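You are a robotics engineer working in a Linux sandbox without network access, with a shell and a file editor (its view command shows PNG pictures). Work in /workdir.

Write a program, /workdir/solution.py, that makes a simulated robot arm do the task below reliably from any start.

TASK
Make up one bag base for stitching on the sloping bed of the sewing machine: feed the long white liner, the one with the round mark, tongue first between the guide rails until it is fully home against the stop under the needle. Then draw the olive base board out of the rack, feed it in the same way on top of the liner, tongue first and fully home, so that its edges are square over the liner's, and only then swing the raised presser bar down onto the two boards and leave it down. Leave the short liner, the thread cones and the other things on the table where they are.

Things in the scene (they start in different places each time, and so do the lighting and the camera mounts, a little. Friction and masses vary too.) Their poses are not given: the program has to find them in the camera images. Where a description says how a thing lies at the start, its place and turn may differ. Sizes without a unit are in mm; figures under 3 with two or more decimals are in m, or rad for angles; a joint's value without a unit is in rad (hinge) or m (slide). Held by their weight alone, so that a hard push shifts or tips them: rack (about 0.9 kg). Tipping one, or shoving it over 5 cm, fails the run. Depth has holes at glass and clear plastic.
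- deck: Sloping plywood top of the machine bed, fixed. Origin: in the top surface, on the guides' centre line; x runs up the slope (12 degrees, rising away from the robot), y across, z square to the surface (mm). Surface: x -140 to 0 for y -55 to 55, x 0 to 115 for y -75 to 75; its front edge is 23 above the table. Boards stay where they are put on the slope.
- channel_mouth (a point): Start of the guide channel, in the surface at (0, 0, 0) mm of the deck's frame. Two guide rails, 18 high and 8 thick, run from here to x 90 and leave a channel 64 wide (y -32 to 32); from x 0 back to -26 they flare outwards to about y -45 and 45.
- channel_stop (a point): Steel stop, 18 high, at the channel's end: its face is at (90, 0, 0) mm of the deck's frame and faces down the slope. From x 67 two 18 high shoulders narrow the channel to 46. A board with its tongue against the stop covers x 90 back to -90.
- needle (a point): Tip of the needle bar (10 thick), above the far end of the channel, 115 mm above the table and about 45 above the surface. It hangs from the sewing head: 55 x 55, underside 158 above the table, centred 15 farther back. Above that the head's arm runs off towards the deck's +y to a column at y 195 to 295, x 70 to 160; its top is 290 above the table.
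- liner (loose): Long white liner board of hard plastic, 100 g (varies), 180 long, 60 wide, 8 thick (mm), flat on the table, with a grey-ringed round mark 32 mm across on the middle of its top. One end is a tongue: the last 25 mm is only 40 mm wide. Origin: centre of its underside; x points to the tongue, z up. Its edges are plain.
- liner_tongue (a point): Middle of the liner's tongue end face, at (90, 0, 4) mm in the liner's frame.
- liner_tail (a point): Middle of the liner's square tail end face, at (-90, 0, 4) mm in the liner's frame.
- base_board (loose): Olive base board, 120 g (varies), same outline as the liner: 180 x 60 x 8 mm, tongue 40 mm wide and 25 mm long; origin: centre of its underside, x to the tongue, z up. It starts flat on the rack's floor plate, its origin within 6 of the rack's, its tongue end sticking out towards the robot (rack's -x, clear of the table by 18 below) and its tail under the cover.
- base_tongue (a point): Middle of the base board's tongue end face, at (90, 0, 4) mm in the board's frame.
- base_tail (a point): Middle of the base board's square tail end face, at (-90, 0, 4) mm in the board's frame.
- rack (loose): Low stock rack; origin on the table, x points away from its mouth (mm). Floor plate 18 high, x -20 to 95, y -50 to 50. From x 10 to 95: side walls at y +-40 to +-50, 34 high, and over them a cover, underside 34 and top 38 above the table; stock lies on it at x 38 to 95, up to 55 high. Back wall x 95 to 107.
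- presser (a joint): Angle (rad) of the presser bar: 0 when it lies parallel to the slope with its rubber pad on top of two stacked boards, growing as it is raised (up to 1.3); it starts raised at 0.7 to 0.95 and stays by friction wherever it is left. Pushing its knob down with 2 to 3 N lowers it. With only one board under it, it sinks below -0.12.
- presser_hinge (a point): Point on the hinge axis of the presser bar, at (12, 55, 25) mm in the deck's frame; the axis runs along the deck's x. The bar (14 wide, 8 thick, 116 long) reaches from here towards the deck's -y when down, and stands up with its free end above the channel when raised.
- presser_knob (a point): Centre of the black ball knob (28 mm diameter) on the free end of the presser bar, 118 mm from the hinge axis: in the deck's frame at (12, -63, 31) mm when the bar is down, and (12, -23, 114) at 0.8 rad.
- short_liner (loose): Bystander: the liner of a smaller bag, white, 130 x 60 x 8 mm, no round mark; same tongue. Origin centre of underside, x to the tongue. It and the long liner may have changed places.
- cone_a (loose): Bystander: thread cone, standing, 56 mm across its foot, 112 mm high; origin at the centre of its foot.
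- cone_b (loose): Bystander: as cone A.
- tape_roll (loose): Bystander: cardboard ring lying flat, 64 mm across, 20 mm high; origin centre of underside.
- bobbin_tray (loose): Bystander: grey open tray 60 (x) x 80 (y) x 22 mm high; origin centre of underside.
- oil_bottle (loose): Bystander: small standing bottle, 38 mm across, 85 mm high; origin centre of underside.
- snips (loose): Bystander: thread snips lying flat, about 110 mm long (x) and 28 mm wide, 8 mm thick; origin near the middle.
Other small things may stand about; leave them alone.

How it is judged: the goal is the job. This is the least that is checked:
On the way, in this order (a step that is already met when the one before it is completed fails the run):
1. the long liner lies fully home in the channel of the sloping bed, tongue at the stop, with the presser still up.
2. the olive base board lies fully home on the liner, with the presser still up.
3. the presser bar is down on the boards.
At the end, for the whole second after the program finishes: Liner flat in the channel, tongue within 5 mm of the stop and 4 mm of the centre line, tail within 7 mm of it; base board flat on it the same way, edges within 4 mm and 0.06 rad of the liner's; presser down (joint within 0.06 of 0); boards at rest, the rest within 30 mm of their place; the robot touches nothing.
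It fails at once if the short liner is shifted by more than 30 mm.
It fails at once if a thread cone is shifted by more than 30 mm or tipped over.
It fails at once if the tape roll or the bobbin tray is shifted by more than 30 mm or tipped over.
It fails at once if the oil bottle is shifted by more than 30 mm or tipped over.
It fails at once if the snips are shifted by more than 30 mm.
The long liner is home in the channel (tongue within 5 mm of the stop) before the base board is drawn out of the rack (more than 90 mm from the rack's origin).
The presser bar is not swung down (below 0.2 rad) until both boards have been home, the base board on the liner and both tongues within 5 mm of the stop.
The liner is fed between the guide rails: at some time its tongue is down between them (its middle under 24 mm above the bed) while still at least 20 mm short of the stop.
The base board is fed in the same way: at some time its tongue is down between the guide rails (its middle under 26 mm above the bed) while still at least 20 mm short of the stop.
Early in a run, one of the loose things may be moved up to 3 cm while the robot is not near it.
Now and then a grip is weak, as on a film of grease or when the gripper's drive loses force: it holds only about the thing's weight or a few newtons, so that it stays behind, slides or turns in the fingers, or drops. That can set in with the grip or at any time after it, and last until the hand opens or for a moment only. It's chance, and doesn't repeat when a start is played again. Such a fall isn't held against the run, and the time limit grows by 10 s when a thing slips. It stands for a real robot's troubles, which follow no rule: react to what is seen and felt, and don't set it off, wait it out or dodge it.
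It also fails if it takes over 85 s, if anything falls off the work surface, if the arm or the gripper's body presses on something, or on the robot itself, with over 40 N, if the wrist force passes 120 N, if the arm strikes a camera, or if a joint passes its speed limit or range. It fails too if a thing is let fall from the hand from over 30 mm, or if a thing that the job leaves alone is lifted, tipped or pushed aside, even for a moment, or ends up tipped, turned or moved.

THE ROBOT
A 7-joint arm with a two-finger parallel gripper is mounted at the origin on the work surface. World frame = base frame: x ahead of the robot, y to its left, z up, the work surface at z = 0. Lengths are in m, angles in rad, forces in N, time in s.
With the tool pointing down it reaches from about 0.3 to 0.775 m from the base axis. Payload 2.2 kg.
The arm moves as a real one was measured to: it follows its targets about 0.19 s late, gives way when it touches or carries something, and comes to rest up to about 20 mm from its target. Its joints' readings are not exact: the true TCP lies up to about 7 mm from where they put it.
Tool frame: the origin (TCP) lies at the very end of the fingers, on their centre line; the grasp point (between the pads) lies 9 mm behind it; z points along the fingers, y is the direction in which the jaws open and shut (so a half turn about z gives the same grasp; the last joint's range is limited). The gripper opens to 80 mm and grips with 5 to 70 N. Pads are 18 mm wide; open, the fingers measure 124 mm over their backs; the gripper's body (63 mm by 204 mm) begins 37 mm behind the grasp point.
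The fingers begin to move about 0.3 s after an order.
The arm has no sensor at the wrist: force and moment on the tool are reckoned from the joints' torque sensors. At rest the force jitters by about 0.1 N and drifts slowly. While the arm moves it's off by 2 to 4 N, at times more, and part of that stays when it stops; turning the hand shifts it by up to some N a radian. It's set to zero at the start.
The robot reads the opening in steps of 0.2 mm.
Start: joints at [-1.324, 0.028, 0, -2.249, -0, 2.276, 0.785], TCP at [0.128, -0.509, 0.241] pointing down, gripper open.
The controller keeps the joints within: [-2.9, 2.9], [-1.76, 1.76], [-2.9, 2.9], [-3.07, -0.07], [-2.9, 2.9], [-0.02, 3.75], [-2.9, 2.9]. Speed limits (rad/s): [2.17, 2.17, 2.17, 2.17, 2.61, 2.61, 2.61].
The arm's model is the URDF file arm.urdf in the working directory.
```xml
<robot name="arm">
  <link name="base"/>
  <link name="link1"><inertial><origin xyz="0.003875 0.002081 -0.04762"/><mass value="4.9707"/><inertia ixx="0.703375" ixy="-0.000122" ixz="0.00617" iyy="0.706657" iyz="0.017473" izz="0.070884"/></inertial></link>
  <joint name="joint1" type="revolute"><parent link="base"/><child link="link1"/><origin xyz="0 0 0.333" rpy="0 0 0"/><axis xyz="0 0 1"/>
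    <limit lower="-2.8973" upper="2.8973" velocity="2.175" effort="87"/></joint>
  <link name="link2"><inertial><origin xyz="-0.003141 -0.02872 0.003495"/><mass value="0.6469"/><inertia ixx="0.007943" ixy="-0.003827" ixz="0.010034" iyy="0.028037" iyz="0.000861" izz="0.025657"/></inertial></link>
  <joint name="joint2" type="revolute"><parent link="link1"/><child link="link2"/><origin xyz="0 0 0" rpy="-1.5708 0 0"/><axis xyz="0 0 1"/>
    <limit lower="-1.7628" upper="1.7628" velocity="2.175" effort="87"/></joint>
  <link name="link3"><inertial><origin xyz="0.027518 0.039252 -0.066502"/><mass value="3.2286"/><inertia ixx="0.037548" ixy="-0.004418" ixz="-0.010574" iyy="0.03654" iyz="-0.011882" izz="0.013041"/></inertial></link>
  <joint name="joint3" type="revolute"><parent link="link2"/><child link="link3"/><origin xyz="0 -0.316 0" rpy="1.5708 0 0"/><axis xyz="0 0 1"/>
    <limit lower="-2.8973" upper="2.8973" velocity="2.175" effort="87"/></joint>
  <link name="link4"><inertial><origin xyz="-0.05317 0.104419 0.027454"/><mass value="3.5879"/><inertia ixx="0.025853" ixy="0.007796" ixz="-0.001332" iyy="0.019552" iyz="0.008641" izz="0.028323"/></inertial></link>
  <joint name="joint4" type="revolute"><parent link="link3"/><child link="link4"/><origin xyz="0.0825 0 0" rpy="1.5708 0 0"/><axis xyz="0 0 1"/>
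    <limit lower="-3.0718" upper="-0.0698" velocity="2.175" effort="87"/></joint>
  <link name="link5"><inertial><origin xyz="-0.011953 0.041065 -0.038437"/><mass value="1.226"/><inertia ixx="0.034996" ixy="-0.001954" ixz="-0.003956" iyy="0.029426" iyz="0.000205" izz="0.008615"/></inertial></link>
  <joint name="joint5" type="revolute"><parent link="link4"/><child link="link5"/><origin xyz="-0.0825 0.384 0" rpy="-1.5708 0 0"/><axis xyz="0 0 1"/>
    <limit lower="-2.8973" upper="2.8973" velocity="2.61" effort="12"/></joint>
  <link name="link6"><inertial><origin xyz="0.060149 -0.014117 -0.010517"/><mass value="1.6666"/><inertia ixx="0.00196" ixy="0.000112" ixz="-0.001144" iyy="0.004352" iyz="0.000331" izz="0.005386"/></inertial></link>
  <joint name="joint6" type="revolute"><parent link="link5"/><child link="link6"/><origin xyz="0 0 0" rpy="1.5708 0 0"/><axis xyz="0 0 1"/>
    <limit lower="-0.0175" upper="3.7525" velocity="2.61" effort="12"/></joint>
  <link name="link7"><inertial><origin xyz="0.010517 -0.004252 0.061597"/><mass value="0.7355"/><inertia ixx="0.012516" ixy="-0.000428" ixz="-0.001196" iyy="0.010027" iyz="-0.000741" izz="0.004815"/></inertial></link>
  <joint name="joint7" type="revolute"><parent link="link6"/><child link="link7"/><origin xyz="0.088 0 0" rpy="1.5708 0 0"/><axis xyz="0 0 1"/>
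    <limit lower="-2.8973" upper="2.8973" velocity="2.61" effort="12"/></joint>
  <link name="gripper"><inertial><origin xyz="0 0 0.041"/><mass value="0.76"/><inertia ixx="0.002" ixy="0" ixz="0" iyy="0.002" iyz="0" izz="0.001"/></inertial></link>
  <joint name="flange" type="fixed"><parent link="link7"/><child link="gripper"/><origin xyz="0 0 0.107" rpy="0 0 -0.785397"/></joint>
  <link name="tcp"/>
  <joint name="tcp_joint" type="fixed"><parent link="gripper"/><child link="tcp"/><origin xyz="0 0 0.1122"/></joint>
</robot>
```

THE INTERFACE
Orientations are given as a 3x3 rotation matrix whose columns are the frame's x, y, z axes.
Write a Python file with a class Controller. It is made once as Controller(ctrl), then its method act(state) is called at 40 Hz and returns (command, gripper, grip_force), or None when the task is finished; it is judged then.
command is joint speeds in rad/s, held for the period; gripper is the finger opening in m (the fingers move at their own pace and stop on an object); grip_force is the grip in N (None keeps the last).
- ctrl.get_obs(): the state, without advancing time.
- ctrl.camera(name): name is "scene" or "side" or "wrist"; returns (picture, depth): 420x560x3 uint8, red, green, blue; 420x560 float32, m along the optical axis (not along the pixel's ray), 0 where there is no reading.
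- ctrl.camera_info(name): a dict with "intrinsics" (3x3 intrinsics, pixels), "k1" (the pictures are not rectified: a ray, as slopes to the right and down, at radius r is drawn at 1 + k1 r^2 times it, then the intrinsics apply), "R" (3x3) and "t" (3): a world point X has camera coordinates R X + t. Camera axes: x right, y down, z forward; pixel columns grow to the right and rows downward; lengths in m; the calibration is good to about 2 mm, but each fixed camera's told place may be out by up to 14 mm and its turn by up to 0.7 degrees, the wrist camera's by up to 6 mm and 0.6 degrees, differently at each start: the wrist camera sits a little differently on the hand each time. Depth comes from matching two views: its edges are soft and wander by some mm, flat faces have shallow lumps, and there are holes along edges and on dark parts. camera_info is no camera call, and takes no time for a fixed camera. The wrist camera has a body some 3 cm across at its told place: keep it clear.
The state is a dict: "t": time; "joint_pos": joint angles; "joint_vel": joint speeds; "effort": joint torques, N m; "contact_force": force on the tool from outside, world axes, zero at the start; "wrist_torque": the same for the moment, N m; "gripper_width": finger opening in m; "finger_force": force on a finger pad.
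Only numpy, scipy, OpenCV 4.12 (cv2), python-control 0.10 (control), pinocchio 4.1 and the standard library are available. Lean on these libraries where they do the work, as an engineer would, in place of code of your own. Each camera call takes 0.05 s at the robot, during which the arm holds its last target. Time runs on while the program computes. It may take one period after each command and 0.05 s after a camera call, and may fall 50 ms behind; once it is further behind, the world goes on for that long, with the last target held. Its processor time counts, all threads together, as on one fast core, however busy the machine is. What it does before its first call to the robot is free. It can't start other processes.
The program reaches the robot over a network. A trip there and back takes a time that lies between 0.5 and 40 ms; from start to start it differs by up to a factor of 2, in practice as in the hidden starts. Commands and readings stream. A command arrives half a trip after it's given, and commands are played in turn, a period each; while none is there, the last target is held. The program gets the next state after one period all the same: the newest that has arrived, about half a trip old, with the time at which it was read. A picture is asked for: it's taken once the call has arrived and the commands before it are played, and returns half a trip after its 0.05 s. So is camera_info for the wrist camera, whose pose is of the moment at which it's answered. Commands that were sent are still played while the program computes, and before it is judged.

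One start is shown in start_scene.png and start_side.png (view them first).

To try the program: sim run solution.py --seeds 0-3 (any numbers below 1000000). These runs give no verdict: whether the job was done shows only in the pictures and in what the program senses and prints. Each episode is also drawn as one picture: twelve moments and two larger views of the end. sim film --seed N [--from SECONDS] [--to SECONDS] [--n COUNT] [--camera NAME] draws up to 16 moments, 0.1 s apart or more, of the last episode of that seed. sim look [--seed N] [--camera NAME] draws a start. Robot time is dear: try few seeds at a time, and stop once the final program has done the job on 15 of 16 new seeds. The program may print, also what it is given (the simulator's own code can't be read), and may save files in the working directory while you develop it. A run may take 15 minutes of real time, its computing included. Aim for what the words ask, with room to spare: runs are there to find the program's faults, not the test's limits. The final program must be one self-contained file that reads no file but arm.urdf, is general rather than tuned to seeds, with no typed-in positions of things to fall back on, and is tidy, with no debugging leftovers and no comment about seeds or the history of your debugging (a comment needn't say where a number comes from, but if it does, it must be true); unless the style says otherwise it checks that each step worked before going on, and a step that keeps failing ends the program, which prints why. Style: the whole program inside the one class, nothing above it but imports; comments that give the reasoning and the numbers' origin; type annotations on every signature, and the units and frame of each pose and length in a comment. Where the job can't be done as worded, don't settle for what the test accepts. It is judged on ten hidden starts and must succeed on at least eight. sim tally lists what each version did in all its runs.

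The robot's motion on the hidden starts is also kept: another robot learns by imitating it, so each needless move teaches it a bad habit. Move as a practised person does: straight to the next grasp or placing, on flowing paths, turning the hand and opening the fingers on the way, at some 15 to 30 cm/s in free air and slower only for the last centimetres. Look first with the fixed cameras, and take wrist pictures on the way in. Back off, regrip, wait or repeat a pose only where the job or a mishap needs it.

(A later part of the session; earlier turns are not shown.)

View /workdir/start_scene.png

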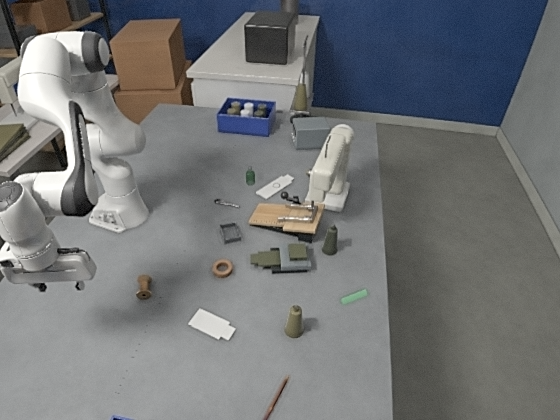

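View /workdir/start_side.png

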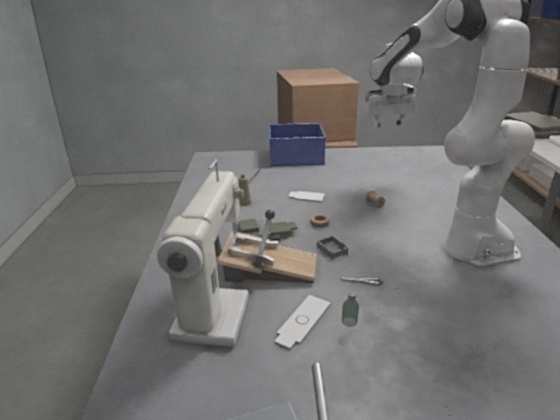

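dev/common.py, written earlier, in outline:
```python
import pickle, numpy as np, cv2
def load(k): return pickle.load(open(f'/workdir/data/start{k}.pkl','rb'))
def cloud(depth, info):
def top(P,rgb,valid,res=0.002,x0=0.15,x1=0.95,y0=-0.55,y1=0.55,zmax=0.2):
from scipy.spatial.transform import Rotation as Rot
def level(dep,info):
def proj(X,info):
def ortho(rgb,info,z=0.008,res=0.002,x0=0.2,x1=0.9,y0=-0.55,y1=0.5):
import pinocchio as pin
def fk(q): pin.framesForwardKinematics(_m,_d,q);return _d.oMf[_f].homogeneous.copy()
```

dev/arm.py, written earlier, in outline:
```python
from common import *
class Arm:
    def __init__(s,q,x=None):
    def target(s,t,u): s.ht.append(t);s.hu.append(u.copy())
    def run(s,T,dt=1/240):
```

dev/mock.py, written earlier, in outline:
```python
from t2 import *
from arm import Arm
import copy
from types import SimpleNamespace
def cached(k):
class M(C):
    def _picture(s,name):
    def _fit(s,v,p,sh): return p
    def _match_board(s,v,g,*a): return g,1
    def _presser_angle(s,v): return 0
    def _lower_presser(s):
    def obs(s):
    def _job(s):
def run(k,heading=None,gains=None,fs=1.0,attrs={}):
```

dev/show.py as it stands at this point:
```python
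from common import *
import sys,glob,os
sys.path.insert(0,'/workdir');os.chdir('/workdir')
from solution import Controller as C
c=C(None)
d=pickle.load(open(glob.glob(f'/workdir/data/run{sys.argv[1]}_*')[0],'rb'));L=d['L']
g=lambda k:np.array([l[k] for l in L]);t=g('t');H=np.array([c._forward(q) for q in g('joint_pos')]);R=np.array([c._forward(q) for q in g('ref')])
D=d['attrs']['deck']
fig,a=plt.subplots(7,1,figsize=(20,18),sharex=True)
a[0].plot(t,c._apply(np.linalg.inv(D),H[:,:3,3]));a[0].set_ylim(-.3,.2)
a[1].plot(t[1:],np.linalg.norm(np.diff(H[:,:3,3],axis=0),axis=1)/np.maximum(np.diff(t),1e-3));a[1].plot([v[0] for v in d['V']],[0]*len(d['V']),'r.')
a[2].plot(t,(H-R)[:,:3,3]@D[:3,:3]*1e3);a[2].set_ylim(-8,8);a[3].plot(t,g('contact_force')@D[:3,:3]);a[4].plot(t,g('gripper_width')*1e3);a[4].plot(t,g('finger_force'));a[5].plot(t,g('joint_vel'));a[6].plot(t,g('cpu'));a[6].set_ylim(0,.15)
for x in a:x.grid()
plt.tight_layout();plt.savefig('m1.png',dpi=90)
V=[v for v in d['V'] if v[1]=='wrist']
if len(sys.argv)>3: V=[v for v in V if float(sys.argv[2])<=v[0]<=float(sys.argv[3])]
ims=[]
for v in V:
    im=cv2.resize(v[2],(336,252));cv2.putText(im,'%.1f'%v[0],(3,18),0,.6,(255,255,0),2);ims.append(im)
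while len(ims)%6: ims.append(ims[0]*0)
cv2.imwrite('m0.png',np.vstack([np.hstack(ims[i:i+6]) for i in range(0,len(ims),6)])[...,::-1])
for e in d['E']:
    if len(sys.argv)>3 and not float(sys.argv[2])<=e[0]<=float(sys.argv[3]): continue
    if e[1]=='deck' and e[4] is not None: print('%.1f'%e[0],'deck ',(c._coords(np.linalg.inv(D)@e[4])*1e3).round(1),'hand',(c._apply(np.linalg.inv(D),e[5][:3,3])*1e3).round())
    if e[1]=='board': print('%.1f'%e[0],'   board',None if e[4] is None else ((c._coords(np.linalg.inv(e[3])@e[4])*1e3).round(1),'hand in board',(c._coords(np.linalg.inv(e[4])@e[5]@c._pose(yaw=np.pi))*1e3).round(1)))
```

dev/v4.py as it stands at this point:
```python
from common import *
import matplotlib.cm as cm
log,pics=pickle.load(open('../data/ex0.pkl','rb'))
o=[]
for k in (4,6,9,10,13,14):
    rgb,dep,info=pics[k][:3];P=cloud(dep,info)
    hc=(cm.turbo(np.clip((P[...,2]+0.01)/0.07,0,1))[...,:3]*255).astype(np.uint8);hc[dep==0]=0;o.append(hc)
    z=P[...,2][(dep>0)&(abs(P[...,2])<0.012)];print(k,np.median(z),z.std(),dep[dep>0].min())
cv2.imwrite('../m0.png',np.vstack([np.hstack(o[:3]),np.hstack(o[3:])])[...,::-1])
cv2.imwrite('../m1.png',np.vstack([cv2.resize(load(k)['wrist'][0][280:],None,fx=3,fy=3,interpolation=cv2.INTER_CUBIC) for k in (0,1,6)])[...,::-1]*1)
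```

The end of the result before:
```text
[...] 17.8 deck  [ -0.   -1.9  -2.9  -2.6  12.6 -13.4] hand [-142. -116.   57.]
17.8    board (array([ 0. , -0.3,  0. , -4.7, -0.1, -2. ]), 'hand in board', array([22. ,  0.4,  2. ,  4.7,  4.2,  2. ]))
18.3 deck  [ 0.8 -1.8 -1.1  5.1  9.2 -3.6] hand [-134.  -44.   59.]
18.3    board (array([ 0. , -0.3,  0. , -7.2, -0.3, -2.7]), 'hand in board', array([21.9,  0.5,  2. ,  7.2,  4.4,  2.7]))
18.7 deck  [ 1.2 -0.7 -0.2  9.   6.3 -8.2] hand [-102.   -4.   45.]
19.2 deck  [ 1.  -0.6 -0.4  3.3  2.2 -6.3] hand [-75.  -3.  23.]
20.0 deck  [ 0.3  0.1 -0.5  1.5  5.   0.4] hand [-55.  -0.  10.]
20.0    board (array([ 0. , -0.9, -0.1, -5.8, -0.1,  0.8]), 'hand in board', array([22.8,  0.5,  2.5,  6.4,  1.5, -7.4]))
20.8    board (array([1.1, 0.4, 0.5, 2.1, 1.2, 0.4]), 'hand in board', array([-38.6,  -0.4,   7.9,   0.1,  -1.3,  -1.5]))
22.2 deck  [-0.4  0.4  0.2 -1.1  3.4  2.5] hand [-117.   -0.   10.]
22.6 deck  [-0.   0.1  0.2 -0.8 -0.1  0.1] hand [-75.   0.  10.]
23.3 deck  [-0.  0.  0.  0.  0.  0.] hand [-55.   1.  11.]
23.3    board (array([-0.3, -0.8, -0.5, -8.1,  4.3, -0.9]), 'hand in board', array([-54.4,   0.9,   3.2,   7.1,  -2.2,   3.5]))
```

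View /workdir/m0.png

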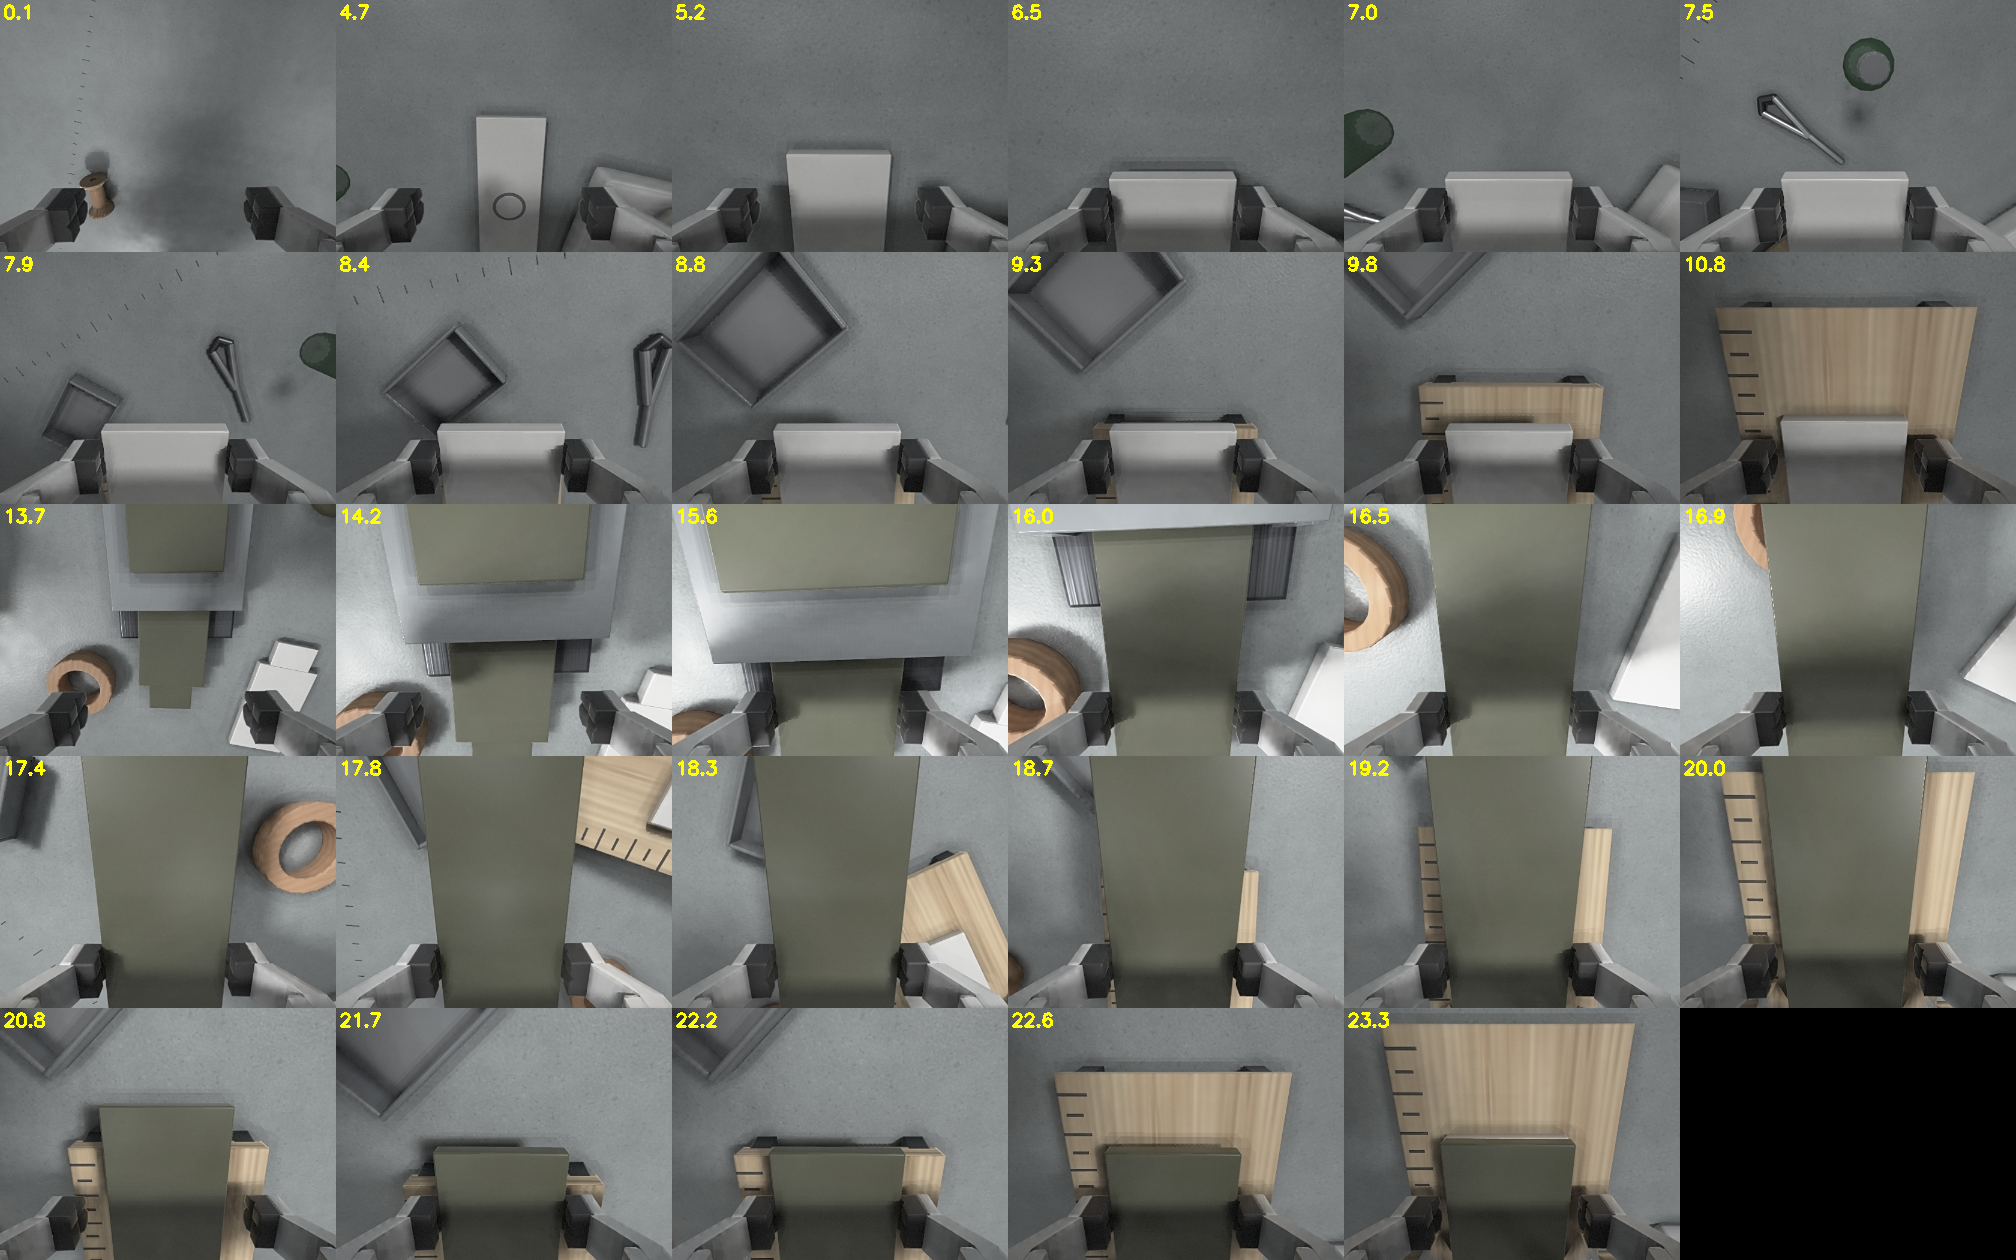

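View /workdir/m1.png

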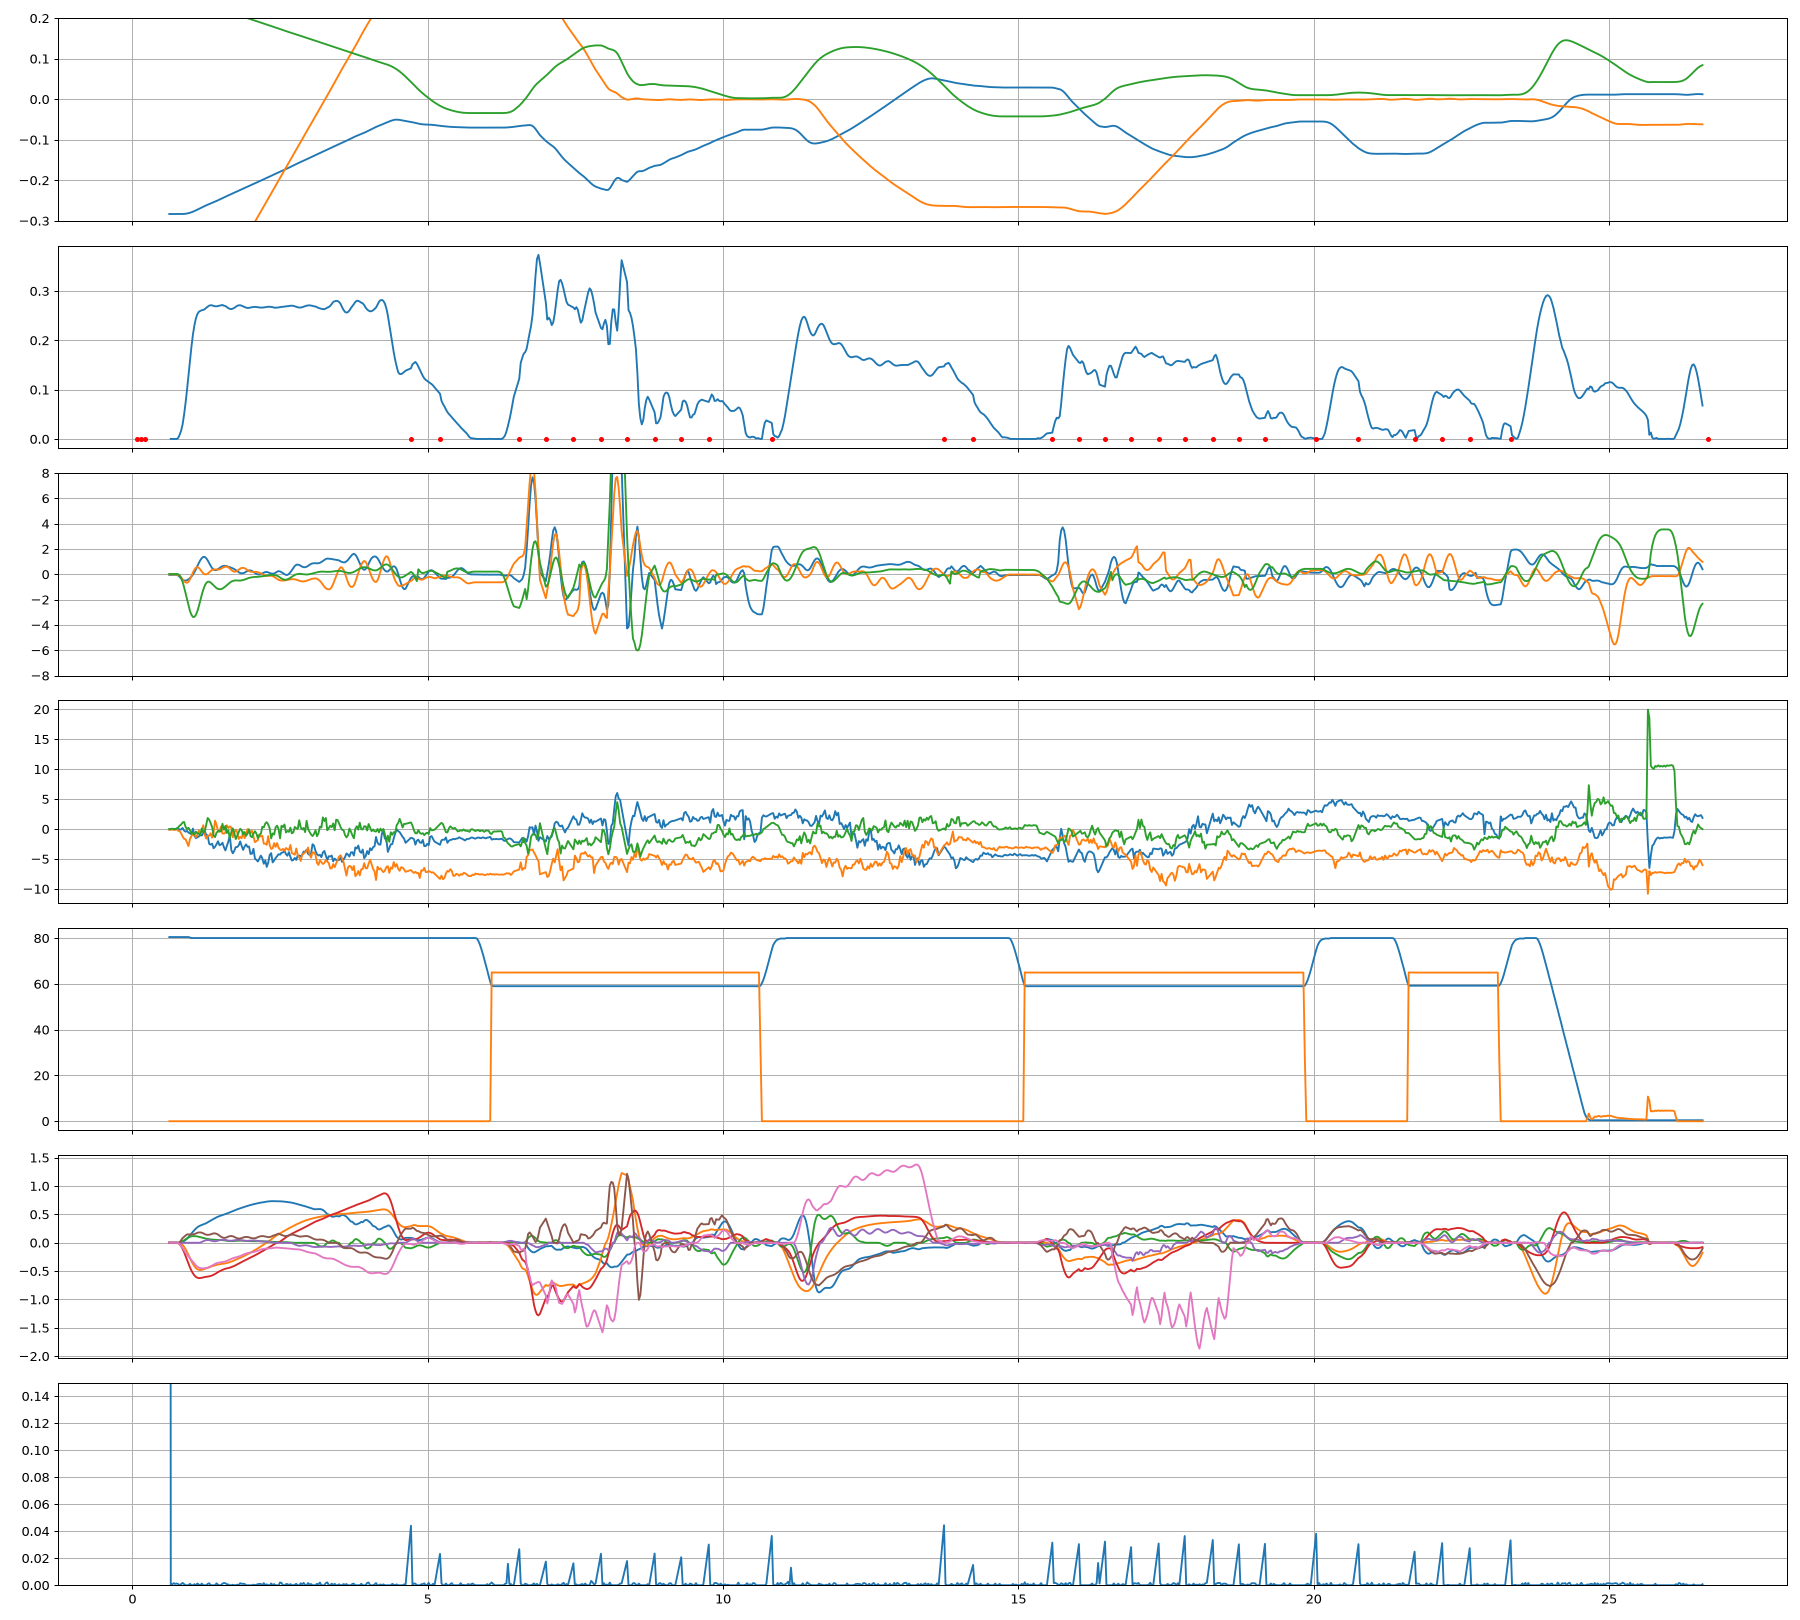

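```bash
cd /workdir/dev; cat > v8.py <<'E'
from common import *
import glob,sys
d=pickle.load(open(glob.glob(f'/workdir/data/run{sys.argv[1]}_*')[0],'rb'));L=[l for l in d['L'] if float(sys.argv[2])<l['t']<float(sys.argv[3])]
g=lambda k:np.array([l[k] for l in L]);t=g('t')
fig,a=plt.subplots(7,2,figsize=(20,15))
for j in range(7):
    a[j,0].plot(t,g('cmd')[:,j],'.-');a[j,0].plot(t,g('joint_vel')[:,j]);a[j,0].plot(t[1:],np.diff(g('ref')[:,j])/np.diff(t));a[j,1].plot(t,(g('ref')-g('joint_pos'))[:,j]);a[j,1].plot(t,(g('sent')-g('joint_pos'))[:,j]*.2);a[j,0].grid();a[j,1].grid()
plt.tight_layout();plt.savefig('../m1.png',dpi=90)
E
python3 v8.py 0 6 10
cat > refit.py <<'E'
from arm import *
import glob
from multiprocessing import Pool
d=pickle.load(open(glob.glob('/workdir/data/run0_*')[0],'rb'));L=d['L']
log,pics=pickle.load(open('../data/ex0.pkl','rb'))
sets=[(np.array([l['t'] for l in L]),np.array([l['joint_pos'] for l in L]),np.array([l['sent'] for l in L]))]
t=sets[0][0];W=[~(((t>6.0)&(t<6.6))|((t>10.2)&(t<11))|((t>15)&(t<15.8))|((t>22.8)&(t<23.5))|(t>24.4))]
def res(x):
  o=[]
  for (t,Q,U),w in zip(sets,W):
    t=t-t[0];a=Arm(Q[0],x)
    for i in range(len(t)):
        if i and t[i]-t[i-1]>0.03: a.target(t[i]-0.025+1e-3,U[i-1])
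        a.target(t[i]+1e-3,U[i])
    for i in range(len(t)): a.run(t[i],1/240);o.append((a.q-Q[i])*w[i])
  return np.ravel(o)
if __name__=='__main__':
    x0=np.load('x.npy');x=x0.copy();r=res(x);print(r.std())
    with Pool(4) as P:
      for it in range(5):
        h=np.maximum(abs(x)*0.03,0.003);h[15:]=0.03
        Jc=(np.array(P.map(res,list(x+np.diag(h))))-r).T/h
        Wt=np.diag(0.004/np.maximum(np.abs(x0),0.15))
        x=x-np.linalg.solve(Jc.T@Jc+Wt@Wt*9,Jc.T@r+Wt@Wt@(x-x0));x[:8]=np.maximum(x[:8],0.002);r=res(x);print(r.std(),x)
    print(r.reshape(-1,7).std(0));np.save('x2.npy',x)
E
OMP_NUM_THREADS=1 python3 refit.py
```

View /workdir/m1.png

```text
0.0046929759586898856
0.00261654695882392 [ 0.0951  0.0137  0.9699  1.1081  0.8042  0.7864  0.0808  0.0187  0.9172  0.958   0.7502  0.8012  0.7133  0.7142  0.3921 -0.0413  0.6778 -0.0753 -0.1071  0.0131  0.0523
 -0.0272]
0.0037226344011687417 [ 0.117   0.002   0.9374  1.0684  0.8243  0.7919  0.1105  0.0272  0.873   0.9565  0.6349  0.8016  0.6989  0.6965  0.3814 -0.055   0.7113 -0.0983 -0.1542  0.0105  0.0288
 -0.0256]
0.008525149725092123 [ 0.1349  0.002   0.9158  1.0402  0.8052  0.7702  0.0894  0.0254  0.8526  0.9344  0.6186  0.7853  0.6828  0.68    0.3722 -0.0568  0.6934 -0.1001 -0.148   0.0119  0.0277
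 -0.0239]
0.003081333154390017 [ 0.113   0.002   0.8994  1.0357  0.794   0.7708  0.0854  0.0263  0.8364  0.9088  0.6065  0.7603  0.6703  0.6686  0.3638 -0.0577  0.6843 -0.0995 -0.1523  0.0113  0.0256
 -0.0234]
0.00860831341390452 [ 0.1353  0.002   0.9224  1.0462  0.8098  0.7734  0.0987  0.0263  0.8566  0.9403  0.6219  0.7895  0.687   0.6836  0.3747 -0.0584  0.6969 -0.1015 -0.1503  0.0116  0.0278
 -0.0241]
[0.0066 0.0086 0.0033 0.0092 0.0032 0.008  0.0149]
```

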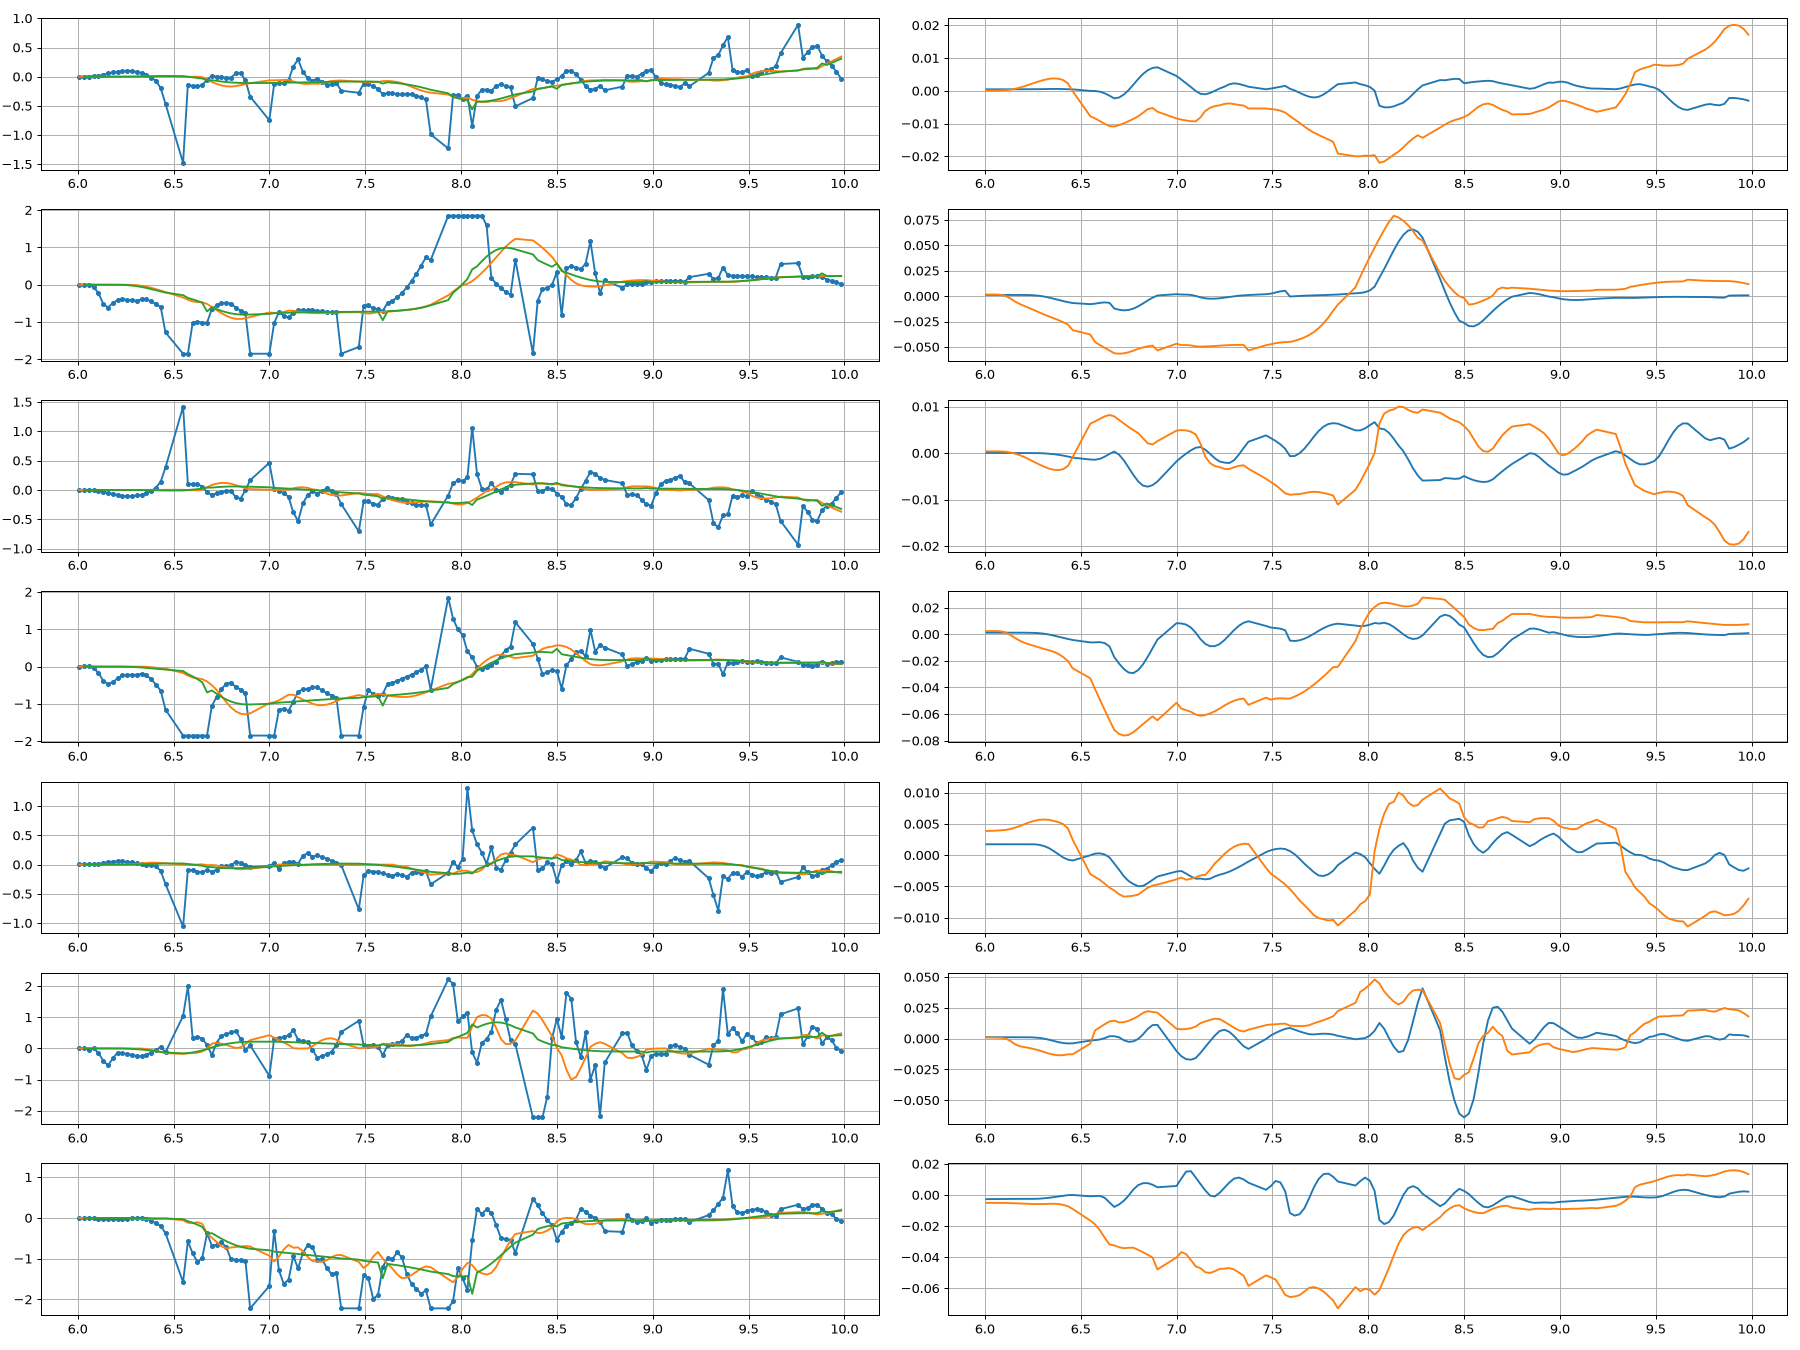

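```bash
cd /workdir/dev; sed -i "s/x0=np.load('x.npy');x=x0.copy()/x0=np.load('x.npy');x0[:2]=0.105,0.004;x=x0.copy()/; s/        Wt=np.diag(0.004\/np.maximum(np.abs(x0),0.15))/        Jc[:,1]=0;Wt=np.diag(0.004\/np.maximum(np.abs(x0),0.15))/" refit.py; OMP_NUM_THREADS=1 python3 refit.py | tail -4
cat > t4.py <<'E'
from mock import *
p=cached(4)[0]['liner'].pose;b=np.arctan2(p[1,3],p[0,3])
c,L=run(4,heading=b+0.7);plot(c,L[L[:,0]<12])
E
OMP_NUM_THREADS=1 python3 t4.py
```

View /workdir/m1.png

```text
 -0.0248]
0.002389119039727524 [ 0.1084  0.004   0.9514  1.0636  0.8202  0.7695  0.0954  0.0258  0.873   0.9663  0.6362  0.8108  0.7042  0.6986  0.3852 -0.0557  0.7069 -0.0994 -0.143   0.0119  0.0323
 -0.0248]
[0.0019 0.0027 0.0013 0.0017 0.0013 0.0044 0.0017]
Done after 26.2 s: both boards are home and the presser is down.
```

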